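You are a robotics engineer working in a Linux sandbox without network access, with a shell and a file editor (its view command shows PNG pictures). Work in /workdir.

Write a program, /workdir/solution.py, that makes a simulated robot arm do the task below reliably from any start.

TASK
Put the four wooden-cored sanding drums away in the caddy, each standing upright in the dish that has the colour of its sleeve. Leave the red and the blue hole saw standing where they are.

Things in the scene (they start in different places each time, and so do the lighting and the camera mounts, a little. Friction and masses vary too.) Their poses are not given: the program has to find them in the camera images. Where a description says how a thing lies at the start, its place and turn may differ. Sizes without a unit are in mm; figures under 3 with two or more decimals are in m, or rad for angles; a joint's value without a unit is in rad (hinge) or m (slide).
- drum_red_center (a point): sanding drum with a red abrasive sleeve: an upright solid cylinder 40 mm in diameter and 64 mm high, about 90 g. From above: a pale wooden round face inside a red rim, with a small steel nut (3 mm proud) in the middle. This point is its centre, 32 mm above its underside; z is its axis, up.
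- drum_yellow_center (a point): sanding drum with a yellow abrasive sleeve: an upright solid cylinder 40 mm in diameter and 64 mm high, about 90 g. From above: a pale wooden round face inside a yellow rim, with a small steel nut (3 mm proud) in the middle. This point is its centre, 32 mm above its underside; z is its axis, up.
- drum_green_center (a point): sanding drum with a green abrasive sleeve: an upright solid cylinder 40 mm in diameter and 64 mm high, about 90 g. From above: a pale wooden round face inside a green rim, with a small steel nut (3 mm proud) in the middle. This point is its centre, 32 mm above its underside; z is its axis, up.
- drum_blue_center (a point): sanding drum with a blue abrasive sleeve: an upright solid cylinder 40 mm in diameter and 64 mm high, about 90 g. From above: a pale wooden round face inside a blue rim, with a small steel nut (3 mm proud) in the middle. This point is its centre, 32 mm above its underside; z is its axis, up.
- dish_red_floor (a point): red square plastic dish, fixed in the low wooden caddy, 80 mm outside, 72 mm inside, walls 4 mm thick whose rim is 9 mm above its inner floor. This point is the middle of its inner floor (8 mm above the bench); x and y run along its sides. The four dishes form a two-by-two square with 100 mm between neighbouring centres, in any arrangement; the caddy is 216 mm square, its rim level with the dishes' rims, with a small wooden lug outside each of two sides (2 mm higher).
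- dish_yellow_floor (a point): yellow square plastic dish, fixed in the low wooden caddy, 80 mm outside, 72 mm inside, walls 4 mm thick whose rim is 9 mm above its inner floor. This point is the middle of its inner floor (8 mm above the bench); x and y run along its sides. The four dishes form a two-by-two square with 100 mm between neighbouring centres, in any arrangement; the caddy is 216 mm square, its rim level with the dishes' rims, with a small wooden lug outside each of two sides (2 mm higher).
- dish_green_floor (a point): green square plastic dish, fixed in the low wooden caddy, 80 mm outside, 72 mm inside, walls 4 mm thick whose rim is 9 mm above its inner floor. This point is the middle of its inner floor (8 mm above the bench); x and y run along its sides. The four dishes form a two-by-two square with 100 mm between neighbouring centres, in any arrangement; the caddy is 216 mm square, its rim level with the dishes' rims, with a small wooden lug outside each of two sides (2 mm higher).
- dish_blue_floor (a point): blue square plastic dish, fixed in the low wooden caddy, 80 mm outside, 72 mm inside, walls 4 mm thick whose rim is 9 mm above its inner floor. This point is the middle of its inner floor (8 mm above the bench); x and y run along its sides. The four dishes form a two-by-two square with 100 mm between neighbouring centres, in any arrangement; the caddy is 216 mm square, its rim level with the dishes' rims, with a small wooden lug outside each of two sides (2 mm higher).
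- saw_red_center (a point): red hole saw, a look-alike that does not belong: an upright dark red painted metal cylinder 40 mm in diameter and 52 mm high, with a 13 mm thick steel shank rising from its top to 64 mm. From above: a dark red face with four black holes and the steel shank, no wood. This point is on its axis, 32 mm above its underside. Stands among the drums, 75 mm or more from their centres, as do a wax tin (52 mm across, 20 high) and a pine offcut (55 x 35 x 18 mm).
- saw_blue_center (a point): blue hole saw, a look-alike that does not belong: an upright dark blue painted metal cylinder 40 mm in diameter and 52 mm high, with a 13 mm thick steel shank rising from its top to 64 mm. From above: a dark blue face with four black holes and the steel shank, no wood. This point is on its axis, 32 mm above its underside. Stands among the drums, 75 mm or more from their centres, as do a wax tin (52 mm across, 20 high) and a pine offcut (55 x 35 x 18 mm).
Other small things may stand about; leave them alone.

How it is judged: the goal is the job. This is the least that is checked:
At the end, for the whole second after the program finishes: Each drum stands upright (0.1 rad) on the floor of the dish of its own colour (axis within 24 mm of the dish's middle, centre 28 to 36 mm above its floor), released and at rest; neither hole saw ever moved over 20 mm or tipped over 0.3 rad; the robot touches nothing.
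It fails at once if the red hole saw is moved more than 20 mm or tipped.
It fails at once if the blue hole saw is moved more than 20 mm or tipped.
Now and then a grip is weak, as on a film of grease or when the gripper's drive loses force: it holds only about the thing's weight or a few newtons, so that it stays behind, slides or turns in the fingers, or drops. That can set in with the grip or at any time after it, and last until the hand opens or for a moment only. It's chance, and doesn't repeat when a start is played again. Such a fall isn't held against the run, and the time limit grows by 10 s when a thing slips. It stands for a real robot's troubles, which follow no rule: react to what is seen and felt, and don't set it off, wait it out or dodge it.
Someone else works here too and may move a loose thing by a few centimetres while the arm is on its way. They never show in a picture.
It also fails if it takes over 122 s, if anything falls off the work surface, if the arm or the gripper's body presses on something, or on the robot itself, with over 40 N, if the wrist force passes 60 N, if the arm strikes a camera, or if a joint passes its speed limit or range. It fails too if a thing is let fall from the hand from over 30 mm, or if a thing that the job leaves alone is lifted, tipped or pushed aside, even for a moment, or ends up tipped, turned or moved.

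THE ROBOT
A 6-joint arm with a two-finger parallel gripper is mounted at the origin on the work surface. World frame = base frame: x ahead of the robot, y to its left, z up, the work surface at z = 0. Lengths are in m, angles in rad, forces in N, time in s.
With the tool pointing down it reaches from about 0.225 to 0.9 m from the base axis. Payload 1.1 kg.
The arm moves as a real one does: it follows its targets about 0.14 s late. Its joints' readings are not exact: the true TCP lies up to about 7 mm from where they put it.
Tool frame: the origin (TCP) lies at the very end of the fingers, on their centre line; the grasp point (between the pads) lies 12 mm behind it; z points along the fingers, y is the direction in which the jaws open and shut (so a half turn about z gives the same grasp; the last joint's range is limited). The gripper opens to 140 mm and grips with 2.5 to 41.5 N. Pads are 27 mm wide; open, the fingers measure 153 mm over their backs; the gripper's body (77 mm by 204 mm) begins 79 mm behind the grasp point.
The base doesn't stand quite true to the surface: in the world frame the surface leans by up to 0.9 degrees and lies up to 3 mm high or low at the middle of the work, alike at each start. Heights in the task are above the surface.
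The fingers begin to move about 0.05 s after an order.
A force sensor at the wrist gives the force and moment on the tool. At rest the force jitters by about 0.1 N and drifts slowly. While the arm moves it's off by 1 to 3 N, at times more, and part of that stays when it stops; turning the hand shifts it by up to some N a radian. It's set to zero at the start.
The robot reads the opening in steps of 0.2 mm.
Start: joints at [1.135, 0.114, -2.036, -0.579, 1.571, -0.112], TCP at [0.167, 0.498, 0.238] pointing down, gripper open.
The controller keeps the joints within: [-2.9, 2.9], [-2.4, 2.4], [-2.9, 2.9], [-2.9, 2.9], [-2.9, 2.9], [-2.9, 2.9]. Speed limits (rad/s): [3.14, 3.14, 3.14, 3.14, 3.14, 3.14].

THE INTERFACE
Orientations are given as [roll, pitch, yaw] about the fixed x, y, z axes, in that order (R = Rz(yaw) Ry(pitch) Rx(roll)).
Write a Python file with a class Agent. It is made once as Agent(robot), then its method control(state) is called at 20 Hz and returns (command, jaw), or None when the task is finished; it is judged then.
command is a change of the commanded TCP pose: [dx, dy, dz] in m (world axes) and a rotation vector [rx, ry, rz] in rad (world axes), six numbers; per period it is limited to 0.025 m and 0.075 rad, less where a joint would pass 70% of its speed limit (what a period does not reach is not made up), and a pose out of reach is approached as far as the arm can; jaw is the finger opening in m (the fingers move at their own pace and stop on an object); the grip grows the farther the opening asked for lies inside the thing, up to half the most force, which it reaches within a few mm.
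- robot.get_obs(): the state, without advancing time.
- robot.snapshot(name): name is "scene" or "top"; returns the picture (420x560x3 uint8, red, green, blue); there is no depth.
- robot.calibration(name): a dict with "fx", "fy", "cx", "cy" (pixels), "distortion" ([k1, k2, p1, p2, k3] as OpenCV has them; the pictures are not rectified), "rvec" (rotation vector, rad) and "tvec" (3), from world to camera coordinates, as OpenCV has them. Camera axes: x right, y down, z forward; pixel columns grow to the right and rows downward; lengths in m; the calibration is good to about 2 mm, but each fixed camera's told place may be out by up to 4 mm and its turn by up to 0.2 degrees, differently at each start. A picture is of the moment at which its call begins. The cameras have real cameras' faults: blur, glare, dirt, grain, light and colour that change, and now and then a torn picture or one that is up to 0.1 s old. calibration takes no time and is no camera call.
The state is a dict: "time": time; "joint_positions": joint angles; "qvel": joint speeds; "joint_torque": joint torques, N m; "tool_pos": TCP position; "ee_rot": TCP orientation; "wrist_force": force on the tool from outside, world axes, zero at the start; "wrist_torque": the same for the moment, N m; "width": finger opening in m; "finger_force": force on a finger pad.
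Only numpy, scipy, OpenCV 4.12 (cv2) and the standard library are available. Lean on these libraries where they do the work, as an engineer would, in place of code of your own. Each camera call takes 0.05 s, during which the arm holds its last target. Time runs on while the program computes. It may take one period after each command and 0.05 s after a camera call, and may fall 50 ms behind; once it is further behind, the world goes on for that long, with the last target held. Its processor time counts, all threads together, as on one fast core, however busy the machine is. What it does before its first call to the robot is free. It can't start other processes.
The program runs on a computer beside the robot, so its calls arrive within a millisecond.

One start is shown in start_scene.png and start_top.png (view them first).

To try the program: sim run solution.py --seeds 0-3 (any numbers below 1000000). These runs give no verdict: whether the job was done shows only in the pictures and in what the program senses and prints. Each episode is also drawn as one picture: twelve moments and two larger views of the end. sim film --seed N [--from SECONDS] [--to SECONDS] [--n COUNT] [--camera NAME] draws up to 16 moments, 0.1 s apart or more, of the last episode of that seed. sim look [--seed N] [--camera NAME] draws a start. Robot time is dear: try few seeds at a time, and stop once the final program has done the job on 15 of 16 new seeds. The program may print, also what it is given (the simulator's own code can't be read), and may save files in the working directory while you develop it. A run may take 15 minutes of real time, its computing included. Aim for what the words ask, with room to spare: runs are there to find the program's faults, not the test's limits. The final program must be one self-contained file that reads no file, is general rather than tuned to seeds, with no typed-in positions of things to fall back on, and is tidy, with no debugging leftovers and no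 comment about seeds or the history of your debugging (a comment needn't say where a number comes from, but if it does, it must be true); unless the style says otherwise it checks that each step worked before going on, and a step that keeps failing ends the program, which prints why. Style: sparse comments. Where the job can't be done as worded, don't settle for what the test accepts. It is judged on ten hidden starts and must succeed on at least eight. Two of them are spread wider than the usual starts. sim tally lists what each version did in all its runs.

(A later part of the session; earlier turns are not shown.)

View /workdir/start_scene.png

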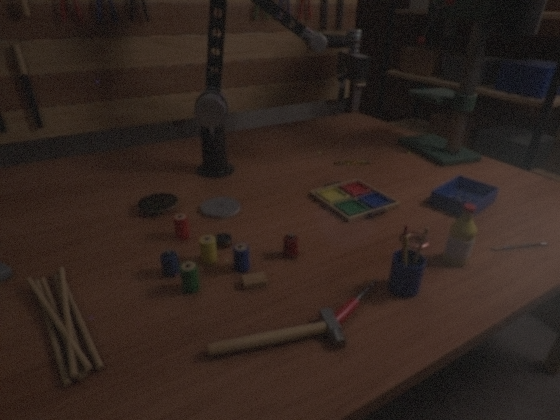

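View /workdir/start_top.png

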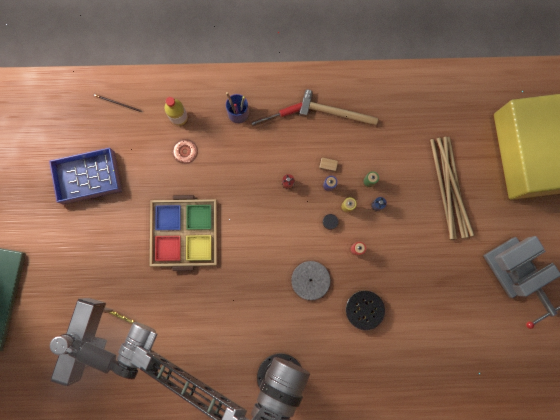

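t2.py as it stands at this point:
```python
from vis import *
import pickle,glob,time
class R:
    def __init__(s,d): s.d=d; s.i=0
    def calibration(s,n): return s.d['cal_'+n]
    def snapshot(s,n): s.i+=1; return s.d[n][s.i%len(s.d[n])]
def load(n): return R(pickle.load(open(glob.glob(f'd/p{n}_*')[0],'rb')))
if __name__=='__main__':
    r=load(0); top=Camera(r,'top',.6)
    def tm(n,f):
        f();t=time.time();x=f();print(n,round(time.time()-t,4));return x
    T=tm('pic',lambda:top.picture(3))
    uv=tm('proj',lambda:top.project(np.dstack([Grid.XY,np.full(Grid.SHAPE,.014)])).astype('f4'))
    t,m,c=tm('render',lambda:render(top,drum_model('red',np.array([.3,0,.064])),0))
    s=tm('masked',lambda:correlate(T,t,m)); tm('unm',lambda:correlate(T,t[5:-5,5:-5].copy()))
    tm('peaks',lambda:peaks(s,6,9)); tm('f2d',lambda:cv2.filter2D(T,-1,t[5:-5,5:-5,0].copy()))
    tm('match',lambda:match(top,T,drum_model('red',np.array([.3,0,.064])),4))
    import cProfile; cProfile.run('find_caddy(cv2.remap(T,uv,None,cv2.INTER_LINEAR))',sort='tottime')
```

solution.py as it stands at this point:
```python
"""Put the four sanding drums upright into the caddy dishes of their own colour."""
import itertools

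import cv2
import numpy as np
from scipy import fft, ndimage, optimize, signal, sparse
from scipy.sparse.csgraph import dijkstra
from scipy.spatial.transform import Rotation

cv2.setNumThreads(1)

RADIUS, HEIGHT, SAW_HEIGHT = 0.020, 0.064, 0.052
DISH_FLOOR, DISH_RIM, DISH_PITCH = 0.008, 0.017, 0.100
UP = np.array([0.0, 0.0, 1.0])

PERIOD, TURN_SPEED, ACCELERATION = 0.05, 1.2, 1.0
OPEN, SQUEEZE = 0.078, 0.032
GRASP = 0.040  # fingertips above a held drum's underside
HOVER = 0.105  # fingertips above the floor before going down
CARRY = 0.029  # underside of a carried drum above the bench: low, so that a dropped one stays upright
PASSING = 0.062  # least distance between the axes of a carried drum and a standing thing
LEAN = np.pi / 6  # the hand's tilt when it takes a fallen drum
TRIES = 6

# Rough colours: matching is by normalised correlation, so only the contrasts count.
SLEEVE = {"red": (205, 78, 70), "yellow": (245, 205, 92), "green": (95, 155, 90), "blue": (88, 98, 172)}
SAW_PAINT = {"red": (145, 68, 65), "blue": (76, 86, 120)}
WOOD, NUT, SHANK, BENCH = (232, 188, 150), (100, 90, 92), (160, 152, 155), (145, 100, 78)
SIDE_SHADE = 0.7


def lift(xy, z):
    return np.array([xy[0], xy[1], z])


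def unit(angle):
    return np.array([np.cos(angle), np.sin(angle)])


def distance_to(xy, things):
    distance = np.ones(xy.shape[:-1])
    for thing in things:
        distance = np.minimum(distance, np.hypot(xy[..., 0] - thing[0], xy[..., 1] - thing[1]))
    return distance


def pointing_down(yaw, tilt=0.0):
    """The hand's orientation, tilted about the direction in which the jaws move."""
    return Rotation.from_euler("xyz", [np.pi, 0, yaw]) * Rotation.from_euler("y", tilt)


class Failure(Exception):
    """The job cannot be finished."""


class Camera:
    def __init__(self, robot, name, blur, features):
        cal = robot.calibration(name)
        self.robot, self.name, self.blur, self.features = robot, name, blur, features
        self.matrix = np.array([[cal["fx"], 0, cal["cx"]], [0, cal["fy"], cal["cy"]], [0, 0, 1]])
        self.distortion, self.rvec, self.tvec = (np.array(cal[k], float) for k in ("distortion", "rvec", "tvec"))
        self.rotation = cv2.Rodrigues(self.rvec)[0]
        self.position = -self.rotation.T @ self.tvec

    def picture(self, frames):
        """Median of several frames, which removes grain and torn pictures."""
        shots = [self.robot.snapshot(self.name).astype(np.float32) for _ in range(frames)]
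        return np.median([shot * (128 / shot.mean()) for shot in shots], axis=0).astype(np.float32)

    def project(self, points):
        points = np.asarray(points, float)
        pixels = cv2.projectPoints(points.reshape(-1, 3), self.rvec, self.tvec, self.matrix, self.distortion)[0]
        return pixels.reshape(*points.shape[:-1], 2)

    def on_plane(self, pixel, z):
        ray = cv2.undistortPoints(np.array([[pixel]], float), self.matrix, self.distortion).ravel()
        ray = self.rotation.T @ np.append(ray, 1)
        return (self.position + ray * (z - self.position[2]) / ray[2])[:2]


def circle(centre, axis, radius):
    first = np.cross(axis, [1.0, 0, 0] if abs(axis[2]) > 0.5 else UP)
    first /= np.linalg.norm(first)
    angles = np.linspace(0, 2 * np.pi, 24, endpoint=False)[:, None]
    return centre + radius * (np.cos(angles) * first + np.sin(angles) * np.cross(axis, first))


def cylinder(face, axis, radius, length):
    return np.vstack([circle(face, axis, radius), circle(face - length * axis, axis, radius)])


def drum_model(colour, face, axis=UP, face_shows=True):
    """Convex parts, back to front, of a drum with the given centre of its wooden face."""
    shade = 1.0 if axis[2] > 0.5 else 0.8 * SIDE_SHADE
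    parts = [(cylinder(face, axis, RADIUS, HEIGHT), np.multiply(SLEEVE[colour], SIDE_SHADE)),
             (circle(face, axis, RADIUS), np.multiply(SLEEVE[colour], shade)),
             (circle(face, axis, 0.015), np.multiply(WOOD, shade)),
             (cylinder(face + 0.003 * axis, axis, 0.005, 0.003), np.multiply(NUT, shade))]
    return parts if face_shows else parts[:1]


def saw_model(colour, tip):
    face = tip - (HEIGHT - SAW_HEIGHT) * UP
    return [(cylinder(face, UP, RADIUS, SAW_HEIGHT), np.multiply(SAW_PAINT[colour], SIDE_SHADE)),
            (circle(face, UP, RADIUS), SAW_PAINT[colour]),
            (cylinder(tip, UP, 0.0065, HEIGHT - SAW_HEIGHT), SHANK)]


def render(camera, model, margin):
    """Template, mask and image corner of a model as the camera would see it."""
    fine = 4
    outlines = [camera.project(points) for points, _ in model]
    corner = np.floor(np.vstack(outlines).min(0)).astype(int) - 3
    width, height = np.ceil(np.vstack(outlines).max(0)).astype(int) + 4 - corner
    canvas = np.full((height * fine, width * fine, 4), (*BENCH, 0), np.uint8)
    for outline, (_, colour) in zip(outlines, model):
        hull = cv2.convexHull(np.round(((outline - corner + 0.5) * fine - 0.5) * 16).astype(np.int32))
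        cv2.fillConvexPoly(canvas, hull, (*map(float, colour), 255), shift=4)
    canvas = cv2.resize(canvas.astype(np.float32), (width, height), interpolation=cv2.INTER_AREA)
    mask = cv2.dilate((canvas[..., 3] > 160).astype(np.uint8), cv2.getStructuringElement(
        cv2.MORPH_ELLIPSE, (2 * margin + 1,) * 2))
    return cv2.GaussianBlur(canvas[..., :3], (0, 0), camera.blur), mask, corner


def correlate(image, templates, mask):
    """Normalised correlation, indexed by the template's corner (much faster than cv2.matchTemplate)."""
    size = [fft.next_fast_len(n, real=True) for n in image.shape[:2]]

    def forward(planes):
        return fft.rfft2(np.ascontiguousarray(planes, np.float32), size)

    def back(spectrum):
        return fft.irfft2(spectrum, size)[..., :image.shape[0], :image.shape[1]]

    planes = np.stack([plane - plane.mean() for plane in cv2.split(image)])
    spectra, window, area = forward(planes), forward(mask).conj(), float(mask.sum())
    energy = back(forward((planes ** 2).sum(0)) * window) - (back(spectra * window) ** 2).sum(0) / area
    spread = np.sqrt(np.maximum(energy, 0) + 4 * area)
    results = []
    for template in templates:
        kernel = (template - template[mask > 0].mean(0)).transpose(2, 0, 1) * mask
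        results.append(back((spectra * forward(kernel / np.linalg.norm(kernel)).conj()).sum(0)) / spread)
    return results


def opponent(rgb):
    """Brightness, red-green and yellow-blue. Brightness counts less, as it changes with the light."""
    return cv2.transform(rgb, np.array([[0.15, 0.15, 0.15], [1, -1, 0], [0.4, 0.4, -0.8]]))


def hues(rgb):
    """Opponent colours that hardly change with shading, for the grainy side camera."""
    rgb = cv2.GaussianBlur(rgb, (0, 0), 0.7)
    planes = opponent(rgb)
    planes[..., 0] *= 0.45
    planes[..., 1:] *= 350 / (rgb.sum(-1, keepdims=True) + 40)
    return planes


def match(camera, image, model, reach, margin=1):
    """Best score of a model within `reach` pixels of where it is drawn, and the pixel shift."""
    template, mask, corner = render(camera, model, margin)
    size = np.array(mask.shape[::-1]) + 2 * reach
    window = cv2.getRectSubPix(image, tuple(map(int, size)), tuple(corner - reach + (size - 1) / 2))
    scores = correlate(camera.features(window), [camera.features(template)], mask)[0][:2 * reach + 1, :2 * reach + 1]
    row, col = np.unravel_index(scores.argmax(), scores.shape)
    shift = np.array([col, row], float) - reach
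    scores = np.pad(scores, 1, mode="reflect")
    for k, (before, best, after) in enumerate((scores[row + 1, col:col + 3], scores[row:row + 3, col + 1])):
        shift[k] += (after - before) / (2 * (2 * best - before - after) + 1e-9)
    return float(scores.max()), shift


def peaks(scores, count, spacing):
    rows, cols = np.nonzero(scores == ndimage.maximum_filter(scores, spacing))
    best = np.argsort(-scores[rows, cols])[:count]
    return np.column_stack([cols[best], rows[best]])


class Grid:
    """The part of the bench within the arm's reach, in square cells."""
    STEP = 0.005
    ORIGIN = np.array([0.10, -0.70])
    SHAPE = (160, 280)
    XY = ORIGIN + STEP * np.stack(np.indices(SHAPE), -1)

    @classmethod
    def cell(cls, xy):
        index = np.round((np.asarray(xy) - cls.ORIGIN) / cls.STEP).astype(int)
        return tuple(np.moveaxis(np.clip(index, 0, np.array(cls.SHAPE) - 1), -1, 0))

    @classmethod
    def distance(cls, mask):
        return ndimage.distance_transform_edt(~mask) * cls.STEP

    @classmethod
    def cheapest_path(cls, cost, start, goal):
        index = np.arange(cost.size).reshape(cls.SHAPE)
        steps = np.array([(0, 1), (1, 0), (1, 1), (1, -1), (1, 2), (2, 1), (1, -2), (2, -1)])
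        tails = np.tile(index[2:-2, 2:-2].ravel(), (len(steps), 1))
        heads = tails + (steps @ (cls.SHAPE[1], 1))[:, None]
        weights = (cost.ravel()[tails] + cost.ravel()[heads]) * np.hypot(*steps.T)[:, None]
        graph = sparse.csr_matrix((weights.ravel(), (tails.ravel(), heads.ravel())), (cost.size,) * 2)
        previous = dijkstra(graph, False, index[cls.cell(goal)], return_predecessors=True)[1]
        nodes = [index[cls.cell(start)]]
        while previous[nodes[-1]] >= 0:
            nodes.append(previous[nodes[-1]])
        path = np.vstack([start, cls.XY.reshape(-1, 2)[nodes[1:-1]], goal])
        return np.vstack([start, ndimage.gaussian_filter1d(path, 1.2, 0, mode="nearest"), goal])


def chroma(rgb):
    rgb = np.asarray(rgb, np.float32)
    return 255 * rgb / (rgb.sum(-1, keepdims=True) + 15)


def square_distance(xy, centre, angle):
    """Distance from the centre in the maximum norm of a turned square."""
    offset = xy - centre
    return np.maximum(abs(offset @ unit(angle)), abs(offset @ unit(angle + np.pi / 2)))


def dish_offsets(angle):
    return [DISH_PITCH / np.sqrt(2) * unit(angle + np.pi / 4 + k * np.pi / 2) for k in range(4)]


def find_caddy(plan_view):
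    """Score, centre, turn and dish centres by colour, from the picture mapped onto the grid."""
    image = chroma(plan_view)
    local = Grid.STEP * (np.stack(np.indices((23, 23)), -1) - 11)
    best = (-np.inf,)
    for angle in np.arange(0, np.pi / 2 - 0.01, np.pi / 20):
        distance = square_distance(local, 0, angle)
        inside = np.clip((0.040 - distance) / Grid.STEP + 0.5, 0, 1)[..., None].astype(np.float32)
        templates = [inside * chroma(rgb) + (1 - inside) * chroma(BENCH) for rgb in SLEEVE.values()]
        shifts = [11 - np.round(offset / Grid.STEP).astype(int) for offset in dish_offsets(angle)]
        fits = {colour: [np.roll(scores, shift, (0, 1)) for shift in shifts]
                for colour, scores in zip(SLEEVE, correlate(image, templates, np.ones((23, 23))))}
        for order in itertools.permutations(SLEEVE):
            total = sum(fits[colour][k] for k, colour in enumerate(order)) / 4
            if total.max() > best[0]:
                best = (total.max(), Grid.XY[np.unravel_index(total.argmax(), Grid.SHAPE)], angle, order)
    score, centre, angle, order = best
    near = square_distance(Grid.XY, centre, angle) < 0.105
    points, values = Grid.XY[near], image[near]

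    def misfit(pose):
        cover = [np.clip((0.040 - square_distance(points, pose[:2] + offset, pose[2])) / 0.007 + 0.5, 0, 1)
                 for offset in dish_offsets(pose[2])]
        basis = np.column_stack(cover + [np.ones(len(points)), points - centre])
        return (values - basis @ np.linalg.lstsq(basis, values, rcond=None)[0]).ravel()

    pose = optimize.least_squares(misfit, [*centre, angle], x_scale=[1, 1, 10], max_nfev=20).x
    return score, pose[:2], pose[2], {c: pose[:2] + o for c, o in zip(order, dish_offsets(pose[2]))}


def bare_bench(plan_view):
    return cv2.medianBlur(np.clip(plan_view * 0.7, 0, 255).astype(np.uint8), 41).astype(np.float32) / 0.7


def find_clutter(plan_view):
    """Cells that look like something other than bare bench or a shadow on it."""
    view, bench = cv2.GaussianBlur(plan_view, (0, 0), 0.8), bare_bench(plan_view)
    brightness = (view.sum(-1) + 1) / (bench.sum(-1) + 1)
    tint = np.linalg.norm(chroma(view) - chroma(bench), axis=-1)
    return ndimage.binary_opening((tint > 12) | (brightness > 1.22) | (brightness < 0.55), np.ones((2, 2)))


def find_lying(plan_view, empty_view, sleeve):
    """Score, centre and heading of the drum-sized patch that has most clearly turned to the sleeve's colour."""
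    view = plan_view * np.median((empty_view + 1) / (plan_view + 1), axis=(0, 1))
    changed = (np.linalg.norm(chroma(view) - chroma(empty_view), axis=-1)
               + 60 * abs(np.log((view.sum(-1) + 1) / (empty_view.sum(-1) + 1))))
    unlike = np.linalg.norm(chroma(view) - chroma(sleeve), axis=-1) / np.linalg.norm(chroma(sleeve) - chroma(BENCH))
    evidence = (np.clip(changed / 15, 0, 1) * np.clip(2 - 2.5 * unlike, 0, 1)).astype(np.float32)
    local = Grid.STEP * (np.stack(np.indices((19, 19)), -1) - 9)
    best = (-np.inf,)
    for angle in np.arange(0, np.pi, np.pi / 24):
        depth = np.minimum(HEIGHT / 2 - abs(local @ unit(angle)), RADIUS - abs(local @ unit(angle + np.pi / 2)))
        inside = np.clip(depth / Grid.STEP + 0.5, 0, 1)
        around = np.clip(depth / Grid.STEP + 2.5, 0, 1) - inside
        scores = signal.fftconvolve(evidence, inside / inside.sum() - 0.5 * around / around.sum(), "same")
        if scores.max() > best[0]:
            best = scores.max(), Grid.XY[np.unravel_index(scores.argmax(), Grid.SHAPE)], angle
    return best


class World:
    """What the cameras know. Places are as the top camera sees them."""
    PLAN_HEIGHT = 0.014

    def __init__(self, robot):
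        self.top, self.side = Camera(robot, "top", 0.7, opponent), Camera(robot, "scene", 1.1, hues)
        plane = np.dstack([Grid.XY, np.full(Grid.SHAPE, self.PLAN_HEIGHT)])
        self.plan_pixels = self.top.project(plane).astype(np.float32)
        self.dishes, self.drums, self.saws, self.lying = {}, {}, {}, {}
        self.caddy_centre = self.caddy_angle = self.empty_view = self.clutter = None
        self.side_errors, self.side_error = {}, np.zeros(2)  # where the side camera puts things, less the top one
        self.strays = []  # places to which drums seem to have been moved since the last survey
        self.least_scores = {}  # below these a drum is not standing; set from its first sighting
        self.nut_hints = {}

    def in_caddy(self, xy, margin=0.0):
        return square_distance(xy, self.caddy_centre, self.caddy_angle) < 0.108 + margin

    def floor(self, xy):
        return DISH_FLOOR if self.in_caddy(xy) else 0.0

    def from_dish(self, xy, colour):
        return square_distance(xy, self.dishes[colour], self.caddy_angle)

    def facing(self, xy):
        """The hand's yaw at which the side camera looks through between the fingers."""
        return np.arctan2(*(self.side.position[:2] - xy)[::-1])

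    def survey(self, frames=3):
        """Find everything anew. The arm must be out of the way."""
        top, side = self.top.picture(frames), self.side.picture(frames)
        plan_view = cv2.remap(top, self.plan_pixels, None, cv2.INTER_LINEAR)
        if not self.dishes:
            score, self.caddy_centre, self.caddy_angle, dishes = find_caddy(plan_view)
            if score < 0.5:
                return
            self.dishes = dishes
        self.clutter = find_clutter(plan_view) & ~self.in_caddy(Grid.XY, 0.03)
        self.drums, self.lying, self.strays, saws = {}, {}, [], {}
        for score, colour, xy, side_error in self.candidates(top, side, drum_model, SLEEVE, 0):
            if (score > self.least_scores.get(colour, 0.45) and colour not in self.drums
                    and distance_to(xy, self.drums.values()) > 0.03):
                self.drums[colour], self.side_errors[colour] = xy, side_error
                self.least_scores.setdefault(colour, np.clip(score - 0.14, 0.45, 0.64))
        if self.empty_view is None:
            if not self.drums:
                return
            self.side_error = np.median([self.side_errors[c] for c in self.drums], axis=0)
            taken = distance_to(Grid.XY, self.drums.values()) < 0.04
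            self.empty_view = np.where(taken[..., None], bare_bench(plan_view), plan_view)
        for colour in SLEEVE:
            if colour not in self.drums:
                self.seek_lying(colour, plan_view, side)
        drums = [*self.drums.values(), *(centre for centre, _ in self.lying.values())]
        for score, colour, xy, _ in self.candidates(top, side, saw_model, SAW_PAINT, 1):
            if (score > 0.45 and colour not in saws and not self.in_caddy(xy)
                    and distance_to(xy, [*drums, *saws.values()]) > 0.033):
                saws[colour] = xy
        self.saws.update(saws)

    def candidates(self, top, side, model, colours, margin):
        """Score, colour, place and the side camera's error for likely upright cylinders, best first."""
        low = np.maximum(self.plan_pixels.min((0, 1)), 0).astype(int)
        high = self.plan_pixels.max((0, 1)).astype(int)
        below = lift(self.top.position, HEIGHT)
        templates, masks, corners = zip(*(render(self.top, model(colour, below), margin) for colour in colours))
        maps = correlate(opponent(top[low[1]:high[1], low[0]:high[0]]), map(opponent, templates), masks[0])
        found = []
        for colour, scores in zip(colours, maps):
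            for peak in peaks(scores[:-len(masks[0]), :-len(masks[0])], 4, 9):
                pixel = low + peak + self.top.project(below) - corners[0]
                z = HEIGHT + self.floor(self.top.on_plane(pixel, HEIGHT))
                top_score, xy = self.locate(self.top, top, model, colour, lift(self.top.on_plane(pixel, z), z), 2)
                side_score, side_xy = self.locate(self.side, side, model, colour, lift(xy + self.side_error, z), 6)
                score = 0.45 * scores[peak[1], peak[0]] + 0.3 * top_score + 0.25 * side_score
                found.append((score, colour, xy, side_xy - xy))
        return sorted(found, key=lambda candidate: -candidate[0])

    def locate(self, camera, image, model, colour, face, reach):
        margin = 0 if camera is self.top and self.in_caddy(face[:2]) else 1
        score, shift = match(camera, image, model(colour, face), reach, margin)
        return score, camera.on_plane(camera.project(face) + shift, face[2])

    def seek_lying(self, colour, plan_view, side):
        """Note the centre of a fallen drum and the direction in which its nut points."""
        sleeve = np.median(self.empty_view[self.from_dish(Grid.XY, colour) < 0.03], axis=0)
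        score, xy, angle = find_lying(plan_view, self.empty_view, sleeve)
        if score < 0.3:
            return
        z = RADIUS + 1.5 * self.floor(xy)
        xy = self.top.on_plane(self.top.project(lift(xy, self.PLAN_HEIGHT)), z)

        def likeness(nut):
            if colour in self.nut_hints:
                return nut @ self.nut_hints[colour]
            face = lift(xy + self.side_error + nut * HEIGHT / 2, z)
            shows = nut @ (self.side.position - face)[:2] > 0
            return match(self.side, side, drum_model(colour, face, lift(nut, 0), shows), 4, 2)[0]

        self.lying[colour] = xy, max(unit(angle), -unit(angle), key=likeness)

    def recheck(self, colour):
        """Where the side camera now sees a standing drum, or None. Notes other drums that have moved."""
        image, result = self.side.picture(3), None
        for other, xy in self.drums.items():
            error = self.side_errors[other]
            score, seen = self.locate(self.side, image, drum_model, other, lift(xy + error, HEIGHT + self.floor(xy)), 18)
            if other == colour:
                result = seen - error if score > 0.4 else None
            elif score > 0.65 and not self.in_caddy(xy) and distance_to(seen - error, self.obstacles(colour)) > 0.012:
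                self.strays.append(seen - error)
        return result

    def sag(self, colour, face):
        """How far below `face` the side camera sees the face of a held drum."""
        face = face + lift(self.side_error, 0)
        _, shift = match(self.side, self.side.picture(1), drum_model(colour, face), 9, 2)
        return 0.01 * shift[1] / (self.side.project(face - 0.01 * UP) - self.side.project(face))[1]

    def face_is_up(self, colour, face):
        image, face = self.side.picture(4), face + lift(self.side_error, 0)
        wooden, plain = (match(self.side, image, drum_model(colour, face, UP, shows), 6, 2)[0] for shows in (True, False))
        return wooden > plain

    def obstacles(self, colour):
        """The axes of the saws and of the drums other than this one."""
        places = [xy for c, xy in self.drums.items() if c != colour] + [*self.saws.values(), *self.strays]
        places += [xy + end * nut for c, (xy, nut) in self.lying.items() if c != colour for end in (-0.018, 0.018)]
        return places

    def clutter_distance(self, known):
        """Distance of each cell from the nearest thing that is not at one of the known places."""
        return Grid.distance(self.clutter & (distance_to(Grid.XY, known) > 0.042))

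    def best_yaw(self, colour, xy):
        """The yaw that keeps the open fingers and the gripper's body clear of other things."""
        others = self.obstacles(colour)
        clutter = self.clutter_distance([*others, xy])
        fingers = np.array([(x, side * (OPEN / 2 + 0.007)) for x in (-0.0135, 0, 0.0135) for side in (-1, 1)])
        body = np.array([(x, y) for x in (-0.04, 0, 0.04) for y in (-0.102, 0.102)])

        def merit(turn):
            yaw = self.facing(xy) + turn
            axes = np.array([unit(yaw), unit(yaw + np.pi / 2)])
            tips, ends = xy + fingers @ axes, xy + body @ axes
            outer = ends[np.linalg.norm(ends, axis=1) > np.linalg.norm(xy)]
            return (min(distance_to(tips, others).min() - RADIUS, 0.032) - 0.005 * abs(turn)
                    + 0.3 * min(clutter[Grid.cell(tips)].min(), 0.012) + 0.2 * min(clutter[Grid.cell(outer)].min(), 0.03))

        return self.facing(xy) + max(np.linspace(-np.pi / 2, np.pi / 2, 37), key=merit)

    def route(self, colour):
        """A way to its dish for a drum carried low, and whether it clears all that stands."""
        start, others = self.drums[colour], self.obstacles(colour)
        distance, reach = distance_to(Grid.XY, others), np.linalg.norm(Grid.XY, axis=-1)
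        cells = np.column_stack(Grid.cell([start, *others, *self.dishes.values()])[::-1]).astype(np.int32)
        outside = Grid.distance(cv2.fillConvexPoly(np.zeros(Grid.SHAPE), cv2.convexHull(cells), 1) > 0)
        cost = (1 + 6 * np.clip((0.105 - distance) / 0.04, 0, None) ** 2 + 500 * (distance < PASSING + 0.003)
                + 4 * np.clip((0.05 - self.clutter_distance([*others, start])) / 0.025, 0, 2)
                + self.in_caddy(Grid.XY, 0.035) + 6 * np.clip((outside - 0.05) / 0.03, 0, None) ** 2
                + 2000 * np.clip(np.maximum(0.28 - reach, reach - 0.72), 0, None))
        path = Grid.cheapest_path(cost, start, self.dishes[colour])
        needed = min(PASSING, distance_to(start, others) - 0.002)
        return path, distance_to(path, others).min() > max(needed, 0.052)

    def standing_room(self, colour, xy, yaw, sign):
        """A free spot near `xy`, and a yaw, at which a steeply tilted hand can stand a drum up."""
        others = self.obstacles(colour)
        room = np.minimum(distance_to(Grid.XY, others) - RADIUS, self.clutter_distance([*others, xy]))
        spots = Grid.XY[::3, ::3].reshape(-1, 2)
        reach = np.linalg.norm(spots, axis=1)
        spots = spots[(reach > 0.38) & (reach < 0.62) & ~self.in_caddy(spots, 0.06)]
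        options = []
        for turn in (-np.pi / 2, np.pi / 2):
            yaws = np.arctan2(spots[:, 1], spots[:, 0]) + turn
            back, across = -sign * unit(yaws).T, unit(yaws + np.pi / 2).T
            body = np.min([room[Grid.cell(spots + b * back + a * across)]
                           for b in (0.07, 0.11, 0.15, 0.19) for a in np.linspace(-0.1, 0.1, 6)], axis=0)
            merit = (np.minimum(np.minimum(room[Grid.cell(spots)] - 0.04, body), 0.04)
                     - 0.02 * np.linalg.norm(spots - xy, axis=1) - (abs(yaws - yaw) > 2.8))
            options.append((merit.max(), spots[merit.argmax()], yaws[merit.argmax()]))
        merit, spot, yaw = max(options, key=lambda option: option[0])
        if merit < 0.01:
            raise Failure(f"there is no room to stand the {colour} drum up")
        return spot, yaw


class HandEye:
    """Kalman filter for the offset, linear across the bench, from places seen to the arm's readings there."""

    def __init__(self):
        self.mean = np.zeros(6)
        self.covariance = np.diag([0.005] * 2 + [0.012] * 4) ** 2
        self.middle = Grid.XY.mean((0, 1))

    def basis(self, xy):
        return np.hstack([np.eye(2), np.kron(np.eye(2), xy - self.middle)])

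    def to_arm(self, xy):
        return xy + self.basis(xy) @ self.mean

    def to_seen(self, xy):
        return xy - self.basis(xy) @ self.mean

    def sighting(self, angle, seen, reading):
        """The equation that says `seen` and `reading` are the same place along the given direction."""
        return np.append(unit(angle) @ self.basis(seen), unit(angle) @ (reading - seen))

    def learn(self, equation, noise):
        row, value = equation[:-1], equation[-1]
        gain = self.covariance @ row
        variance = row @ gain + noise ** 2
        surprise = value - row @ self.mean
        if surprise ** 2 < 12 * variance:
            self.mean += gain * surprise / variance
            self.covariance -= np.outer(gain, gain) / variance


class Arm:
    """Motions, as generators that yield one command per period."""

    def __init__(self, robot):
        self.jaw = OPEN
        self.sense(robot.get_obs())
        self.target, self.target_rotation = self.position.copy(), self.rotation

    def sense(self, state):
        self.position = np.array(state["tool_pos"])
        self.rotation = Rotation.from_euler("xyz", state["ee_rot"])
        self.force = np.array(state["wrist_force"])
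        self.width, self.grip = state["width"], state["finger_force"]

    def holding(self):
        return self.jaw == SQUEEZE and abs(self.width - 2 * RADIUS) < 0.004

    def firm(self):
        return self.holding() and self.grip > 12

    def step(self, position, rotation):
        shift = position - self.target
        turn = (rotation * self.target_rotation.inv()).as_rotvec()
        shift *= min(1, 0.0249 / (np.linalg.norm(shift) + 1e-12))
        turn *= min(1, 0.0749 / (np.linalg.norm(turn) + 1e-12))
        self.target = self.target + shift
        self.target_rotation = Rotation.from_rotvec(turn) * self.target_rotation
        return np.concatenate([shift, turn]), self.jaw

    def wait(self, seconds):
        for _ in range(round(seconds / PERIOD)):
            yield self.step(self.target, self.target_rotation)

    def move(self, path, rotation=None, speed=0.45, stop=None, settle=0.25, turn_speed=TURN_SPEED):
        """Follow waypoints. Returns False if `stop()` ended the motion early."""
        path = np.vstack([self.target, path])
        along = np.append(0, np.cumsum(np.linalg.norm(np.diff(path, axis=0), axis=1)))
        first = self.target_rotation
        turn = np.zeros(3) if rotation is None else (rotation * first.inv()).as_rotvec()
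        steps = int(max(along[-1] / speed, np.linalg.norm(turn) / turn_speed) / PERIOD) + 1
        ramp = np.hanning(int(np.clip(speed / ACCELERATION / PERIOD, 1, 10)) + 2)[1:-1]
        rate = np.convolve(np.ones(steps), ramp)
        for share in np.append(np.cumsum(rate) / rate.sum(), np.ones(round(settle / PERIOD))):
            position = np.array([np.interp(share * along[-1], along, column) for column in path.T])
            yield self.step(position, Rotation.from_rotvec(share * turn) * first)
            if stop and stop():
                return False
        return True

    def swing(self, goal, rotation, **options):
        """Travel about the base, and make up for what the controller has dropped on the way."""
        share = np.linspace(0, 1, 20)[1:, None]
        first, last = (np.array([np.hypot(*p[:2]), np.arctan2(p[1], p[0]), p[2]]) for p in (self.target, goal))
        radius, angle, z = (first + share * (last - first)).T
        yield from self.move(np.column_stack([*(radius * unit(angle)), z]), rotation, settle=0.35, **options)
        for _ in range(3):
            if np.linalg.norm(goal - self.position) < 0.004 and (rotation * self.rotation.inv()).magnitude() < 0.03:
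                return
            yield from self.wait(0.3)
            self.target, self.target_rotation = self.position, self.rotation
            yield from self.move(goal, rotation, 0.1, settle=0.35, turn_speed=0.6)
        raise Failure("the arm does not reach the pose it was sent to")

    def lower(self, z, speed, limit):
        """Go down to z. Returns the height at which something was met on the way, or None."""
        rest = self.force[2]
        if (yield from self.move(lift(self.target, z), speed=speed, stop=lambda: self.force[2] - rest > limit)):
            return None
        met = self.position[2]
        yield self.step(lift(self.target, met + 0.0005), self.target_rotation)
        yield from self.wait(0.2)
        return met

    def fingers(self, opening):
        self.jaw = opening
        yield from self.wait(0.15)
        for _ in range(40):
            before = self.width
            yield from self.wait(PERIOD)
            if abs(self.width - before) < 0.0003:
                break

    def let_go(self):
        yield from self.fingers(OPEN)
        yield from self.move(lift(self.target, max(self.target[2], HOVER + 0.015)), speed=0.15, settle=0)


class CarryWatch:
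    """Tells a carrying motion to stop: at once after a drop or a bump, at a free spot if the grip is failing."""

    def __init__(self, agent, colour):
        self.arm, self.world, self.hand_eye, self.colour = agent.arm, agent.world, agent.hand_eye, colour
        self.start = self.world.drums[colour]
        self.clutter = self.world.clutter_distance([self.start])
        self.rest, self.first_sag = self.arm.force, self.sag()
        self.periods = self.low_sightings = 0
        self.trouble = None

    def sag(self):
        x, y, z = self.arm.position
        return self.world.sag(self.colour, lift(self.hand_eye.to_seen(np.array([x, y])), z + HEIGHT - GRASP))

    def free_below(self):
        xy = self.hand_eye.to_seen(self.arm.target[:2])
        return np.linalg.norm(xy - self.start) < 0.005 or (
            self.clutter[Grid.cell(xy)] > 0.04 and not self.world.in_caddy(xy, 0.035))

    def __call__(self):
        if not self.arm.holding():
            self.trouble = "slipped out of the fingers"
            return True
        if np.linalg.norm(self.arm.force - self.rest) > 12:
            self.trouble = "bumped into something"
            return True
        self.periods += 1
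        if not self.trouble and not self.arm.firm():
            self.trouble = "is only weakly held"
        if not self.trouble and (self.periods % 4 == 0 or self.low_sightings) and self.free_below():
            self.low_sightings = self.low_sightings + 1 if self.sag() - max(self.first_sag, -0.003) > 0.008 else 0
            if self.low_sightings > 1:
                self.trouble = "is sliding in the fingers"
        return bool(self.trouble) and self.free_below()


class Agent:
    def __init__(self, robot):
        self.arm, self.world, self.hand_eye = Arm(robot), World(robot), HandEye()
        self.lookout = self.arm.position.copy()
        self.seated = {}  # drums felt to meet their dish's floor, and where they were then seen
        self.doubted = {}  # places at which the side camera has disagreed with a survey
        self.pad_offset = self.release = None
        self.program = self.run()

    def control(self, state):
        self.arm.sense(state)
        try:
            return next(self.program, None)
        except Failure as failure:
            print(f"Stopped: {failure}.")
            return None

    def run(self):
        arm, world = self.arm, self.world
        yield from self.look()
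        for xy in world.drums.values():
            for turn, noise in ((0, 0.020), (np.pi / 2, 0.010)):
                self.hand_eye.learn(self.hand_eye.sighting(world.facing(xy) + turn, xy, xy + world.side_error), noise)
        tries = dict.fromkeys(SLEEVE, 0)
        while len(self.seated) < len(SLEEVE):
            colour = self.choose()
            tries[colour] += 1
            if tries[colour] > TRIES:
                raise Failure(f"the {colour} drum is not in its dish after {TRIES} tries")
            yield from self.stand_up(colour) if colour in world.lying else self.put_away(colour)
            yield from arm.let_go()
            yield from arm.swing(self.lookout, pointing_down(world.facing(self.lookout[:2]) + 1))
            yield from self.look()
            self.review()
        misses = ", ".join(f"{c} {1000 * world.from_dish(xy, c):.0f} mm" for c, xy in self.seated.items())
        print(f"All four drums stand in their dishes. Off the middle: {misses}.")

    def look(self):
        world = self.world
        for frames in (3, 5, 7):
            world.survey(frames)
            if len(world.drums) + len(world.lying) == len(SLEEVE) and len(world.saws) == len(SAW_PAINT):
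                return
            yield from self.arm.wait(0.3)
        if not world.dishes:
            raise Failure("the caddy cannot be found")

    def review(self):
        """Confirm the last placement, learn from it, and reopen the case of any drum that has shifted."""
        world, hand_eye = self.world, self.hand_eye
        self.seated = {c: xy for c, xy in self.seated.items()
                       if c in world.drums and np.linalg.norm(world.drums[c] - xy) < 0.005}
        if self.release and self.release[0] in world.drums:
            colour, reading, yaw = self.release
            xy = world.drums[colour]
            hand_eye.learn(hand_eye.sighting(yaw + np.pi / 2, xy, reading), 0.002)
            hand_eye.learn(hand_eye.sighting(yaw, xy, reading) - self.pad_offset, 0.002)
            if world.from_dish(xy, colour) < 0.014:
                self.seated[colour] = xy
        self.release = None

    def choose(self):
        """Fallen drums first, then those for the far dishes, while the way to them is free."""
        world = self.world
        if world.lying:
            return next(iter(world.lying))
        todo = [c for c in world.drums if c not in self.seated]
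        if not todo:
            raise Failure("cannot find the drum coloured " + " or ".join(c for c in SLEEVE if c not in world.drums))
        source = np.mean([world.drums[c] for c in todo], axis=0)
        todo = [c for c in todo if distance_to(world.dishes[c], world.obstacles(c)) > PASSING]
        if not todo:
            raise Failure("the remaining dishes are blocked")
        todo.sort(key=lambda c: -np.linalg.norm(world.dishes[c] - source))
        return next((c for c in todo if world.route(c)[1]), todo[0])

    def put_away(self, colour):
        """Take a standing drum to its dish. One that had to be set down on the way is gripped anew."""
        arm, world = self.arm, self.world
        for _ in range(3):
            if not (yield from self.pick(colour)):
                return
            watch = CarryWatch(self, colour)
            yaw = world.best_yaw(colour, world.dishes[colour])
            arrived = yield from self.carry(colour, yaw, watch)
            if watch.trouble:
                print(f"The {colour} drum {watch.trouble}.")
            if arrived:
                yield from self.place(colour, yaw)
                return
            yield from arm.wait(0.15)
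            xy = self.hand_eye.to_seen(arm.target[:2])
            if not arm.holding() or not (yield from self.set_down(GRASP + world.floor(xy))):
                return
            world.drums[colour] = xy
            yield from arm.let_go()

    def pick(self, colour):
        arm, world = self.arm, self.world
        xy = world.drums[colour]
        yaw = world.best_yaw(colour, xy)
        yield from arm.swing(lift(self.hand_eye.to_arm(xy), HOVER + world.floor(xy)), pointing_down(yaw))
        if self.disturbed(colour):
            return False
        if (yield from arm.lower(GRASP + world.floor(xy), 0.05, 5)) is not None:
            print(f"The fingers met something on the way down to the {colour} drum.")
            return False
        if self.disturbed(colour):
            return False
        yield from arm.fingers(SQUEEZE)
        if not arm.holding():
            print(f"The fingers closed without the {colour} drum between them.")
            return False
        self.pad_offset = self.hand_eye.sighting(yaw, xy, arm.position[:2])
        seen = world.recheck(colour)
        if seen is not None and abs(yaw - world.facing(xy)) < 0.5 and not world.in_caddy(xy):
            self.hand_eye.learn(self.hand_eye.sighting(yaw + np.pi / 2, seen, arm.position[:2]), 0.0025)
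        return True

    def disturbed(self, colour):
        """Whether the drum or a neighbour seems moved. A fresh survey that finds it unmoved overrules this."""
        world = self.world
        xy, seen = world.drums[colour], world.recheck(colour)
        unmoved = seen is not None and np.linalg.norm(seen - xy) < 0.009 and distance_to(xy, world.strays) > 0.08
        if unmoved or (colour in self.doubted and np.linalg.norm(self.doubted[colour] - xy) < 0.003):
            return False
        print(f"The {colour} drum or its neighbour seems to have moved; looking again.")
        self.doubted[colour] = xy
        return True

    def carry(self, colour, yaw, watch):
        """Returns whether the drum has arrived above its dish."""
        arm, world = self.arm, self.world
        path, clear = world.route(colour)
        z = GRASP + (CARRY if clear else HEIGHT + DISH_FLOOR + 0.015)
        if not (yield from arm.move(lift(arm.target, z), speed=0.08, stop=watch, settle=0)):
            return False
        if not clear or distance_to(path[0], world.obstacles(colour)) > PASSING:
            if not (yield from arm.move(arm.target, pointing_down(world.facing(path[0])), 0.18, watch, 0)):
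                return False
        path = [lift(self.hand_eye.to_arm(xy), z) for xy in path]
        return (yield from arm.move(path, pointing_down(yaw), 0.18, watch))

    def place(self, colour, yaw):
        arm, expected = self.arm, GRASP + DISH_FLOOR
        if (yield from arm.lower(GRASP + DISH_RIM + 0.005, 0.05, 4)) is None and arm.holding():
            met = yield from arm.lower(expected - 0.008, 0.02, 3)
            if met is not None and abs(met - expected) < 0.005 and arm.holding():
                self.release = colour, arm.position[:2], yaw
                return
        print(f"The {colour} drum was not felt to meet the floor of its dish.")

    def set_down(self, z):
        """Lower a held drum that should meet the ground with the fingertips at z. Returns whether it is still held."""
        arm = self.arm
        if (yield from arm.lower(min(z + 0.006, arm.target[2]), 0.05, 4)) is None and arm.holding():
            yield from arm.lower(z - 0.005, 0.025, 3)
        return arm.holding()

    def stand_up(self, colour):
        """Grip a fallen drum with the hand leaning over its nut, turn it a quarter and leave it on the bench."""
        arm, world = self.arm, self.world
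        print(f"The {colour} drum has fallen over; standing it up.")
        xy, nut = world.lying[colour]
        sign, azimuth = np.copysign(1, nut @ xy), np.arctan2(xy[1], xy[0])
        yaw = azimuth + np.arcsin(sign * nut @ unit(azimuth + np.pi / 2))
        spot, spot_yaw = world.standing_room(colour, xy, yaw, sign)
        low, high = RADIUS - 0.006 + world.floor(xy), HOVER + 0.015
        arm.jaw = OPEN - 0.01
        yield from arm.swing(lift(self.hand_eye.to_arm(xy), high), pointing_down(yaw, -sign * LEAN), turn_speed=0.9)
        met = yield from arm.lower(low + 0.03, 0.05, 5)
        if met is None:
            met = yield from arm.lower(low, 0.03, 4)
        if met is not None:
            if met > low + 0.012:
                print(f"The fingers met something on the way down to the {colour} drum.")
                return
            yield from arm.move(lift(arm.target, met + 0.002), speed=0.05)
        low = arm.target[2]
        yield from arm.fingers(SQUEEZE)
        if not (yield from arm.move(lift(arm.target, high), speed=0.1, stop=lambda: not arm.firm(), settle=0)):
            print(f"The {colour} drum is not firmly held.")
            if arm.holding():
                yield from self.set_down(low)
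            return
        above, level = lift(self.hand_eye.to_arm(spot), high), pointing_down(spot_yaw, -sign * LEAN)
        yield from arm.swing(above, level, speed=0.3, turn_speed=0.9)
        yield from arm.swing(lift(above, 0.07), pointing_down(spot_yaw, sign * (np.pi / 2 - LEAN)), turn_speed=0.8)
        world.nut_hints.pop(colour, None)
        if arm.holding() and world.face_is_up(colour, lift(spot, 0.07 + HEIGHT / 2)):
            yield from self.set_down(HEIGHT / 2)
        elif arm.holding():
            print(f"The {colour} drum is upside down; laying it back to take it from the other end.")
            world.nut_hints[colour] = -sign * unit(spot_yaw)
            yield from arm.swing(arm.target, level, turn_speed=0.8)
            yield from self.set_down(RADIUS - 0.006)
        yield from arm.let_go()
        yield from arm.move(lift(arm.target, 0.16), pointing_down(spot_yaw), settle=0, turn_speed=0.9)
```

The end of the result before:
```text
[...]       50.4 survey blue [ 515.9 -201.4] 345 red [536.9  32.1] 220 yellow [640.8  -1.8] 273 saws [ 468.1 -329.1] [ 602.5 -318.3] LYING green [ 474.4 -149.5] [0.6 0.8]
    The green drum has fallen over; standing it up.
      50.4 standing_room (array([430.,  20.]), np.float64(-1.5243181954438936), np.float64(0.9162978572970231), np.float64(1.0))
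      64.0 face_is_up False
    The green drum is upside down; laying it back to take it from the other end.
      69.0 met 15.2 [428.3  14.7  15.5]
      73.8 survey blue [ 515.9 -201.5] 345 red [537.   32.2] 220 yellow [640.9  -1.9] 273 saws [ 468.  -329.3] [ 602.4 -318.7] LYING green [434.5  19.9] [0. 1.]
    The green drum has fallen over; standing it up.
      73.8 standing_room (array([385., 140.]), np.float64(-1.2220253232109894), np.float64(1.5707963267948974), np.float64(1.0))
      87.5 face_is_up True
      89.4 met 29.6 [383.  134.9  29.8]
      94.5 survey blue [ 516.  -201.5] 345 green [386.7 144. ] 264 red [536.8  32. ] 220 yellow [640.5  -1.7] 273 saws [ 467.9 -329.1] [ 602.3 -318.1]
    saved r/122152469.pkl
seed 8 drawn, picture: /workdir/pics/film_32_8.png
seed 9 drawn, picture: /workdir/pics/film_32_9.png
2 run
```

```bash
cd /workdir; cat > v5.py <<'E'
import pickle,glob,cv2,numpy as np,sys
from solution import *
from t6r import R
o=[]
for f,ts in (('r/63607748.pkl',(27.9,39.4,58.2,68.6,81.0,91.9)),('r/122152469.pkl',(31.9,43.6,64.0,73.8,87.5,94.5))):
    d=pickle.load(open(f,'rb')); sh=d['shots']; row=[]
    for t in ts:
        s=np.median([cv2.imdecode(x[2],1) for x in sh if x[0]=='scene' and -.1<x[1]['time']-t<.6],0)
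        row.append(cv2.resize(np.clip(s*100/s.mean(),0,255).astype('u1')[140:310,40:340,::-1],None,fx=2.1,fy=2.1,interpolation=cv2.INTER_CUBIC))
    o+=[np.hstack(row[:3]),np.hstack(row[3:])]
cv2.imwrite('T.png',np.vstack(o))
E
cat > t6r.py <<'E'
import cv2
class R:
    def __init__(s,d): s.d=d; s.i=0
    def calibration(s,n): return s.d['cal_'+n]
    def snapshot(s,n):
        x=s.d['shots'][s.i]; assert x[0]==n; s.i+=1; return cv2.imdecode(x[2],1)
E
python v5.py
```

View /workdir/T.png

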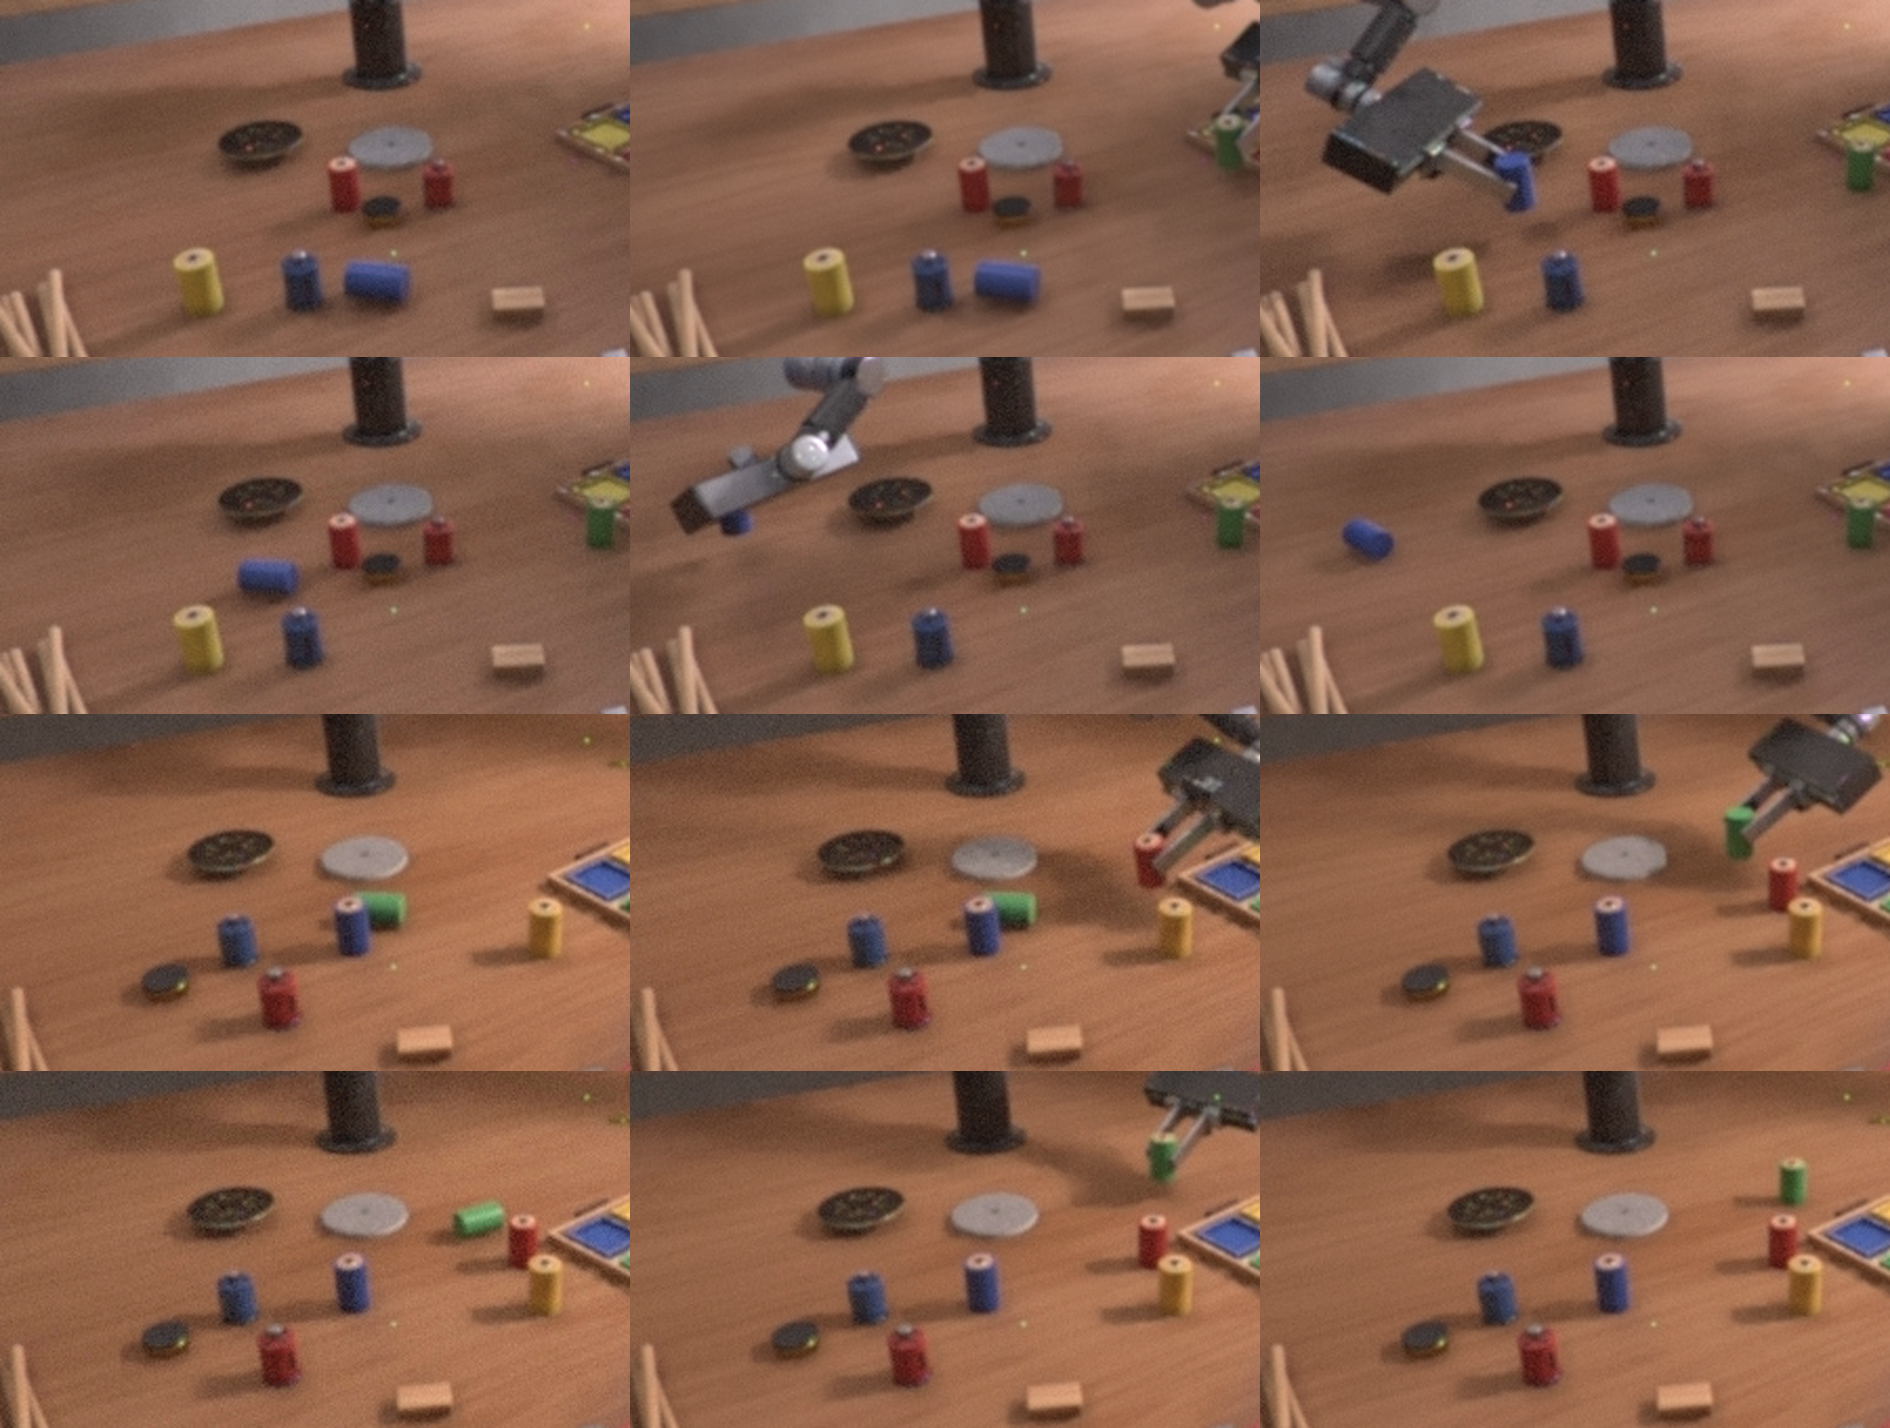

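```bash
cd /workdir; python - <<'E'
s=open('solution.py').read()
s=s.replace('''            return match(self.side, side, drum_model(colour, face, lift(nut, 0), shows), 4, 2)[0]
''','''            fell_that_way = np.clip(nut @ (xy - self.last_upright.get(colour, xy)) / 0.025, -1, 1)
            return match(self.side, side, drum_model(colour, face, lift(nut, 0), shows), 4, 2)[0] + 0.1 * fell_that_way
''')
s=s.replace("        self.nut_hints = {}\n","        self.last_upright, self.known_nuts = {}, {}\n").replace("nut_hints","known_nuts")
s=s.replace("        if self.empty_view is None:\n","        self.last_upright.update(self.drums)\n        if self.empty_view is None:\n")
s=s.replace('''            return True
        if np.linalg.norm(self.arm.force''','''            return True
        self.world.last_upright[self.colour] = self.hand_eye.to_seen(self.arm.position[:2])
        if np.linalg.norm(self.arm.force''')
s=s.replace('''            merit = (np.minimum(np.minimum(room[Grid.cell(spots)] - 0.04, body), 0.04)
                     - 0.02 * np.linalg.norm(spots - xy, axis=1) - (abs(yaws - yaw) > 2.8))
''','''            view = self.side.position[:2] - spots
            hides_face = (back * view).sum(1) > 0.3 * np.linalg.norm(view, axis=1)
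            merit = (np.minimum(np.minimum(room[Grid.cell(spots)] - 0.04, body), 0.04)
                     - 0.02 * np.linalg.norm(spots - xy, axis=1) - (hides_face | (abs(yaws - yaw) > 3)))
''')
s=s.replace("if merit < 0.01:","if merit < 0:")
s=s.replace('''        world.known_nuts.pop(colour, None)
        if arm.holding() and world.face_is_up(colour, lift(spot, 0.07 + HEIGHT / 2)):
''','''        certain = world.known_nuts.pop(colour, None) is not None
        world.last_upright[colour] = spot
        if arm.holding() and (certain or world.face_is_up(colour, lift(spot, 0.07 + HEIGHT / 2))):
''')
open('solution.py','w').write(s)
E
cat > t10.py <<'E'
from solution import *
import pickle,glob
from t6r import R
np.set_printoptions(precision=0,suppress=True,linewidth=200)
tr=[]
for f in sorted(glob.glob('old/*.pkl'))+sorted(glob.glob('r/*.pkl')):
    d=pickle.load(open(f,'rb')); r=R(d); w=World(r); sh=d['shots']; print(f); last=-9
    while r.i<len(sh)-3:
        n,st,_=sh[r.i]
        if n=='top':
            w.survey()
            if w.lying: print('   lying',*[(c,nut*10) for c,(xy,nut) in w.lying.items()])
            continue
        if sh[r.i+2][0]=='scene' and sh[r.i+2][1]['time']-st['time']<.13 and st['width']>.06:
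            im=w.side.picture(3); t=min(w.drums,key=lambda c:np.linalg.norm(w.drums[c]-st['tool_pos'][:2]))
            for c,xy in w.drums.items():
                if w.in_caddy(xy): continue
                e=w.side_errors[c]; sc,seen=w.locate(w.side,im,drum_model,c,lift(xy+e,HEIGHT),18); dd=np.linalg.norm(seen-e-xy)
                if dd>.009: print('  %.1f'%st['time'],c,'TARGET' if c==t else '','%.2f'%sc,(seen-e-xy)*1e3)
                else: tr.append(sc)
        else: r.i+=1
print(np.percentile(tr,[1,5,25,50])*100,len(tr))
E
OMP_NUM_THREADS=1 python t10.py | sed 's/array//g'
cat > t11.py <<'E'
from solution import *
from t2 import load
bad=0;N=0;o=[]
for n in range(0,20,2):
    w=World(load(n)); w.survey()
    for xy in (w.caddy_centre,np.array([.5,-.3])):
      for a in (-1.4,0,1.4):
        for sign in(-1,1):
            N+=1
            try: o.append(np.linalg.norm(w.standing_room('red',xy,np.arctan2(xy[1],xy[0])+a,sign)[0]-xy))
            except Failure: bad+=1; print(n,xy,a,sign)
print(bad,N,np.percentile(o,[50,90,100]))
E
python t11.py
```

```text
old/101881844.pkl
  5.3 red  0.64 [ 9. -4.]
old/122190074.pkl
  2.8 red TARGET 0.92 [-19. -10.]
  3.8 red TARGET 0.91 [-20. -10.]
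  5.3 red TARGET 0.92 [-20. -10.]
   lying ('red', ([  1., -10.]))
   lying ('red', ([  1., -10.]))
   lying ('red', ([  1., -10.])) ('green', ([-8., -6.]))
   lying ('red', ([  1., -10.])) ('green', ([-8., -6.])) ('blue', ([ 8., -6.]))
   lying ('red', ([  1., -10.])) ('green', ([-8., -6.])) ('blue', ([ 8., -6.]))
old/63917559.pkl
  3.5 red  0.91 [ 8. 13.]
  5.0 red  0.91 [ 8. 13.]
   lying ('green', ([-1., 10.]))
   lying ('green', ([-1., 10.]))
   lying ('green', ([-1., 10.])) ('blue', ([-8., -6.]))
   lying ('yellow', ([ 8., -6.])) ('green', ([-1., 10.])) ('blue', ([-8., -6.]))
   lying ('yellow', ([ 8., -6.])) ('green', ([-1., 10.])) ('blue', ([-8., -6.]))
old/74944194.pkl
old/75511489.pkl
  3.5 red TARGET 0.94 [18. -9.]
  4.6 red TARGET 0.94 [17. -9.]
  6.3 red TARGET 0.94 [16. -8.]
old/82587383.pkl
old/89876297.pkl
  3.5 red  0.90 [-14.  22.]
  5.2 red  0.91 [-14.  22.]
old/90188112.pkl
r/122152469.pkl
  3.2 red TARGET 0.92 [-19. -10.]
   lying ('red', ([  1., -10.]))
   lying ('red', ([  1., -10.])) ('green', ([-6., -8.]))
   lying ('green', ([-6., -8.]))
   lying ('green', ([ 0., 10.]))
r/63607748.pkl
  3.9 red  0.91 [ 8. 13.]
  5.5 red  0.91 [ 8. 13.]
   lying ('green', ([-1., 10.]))
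  17.5 red  0.68 [-10.  27.]
  19.2 red  0.64 [-47. -20.]
   lying ('green', ([-1., 10.])) ('blue', ([-6., -8.]))
   lying ('blue', ([-6., -8.]))
   lying ('blue', ([-6., -8.]))
   lying ('blue', ([-9., -4.]))
[58. 61. 72. 87.] 210
0 120 [0.17071098 0.20940392 0.67803244]
```

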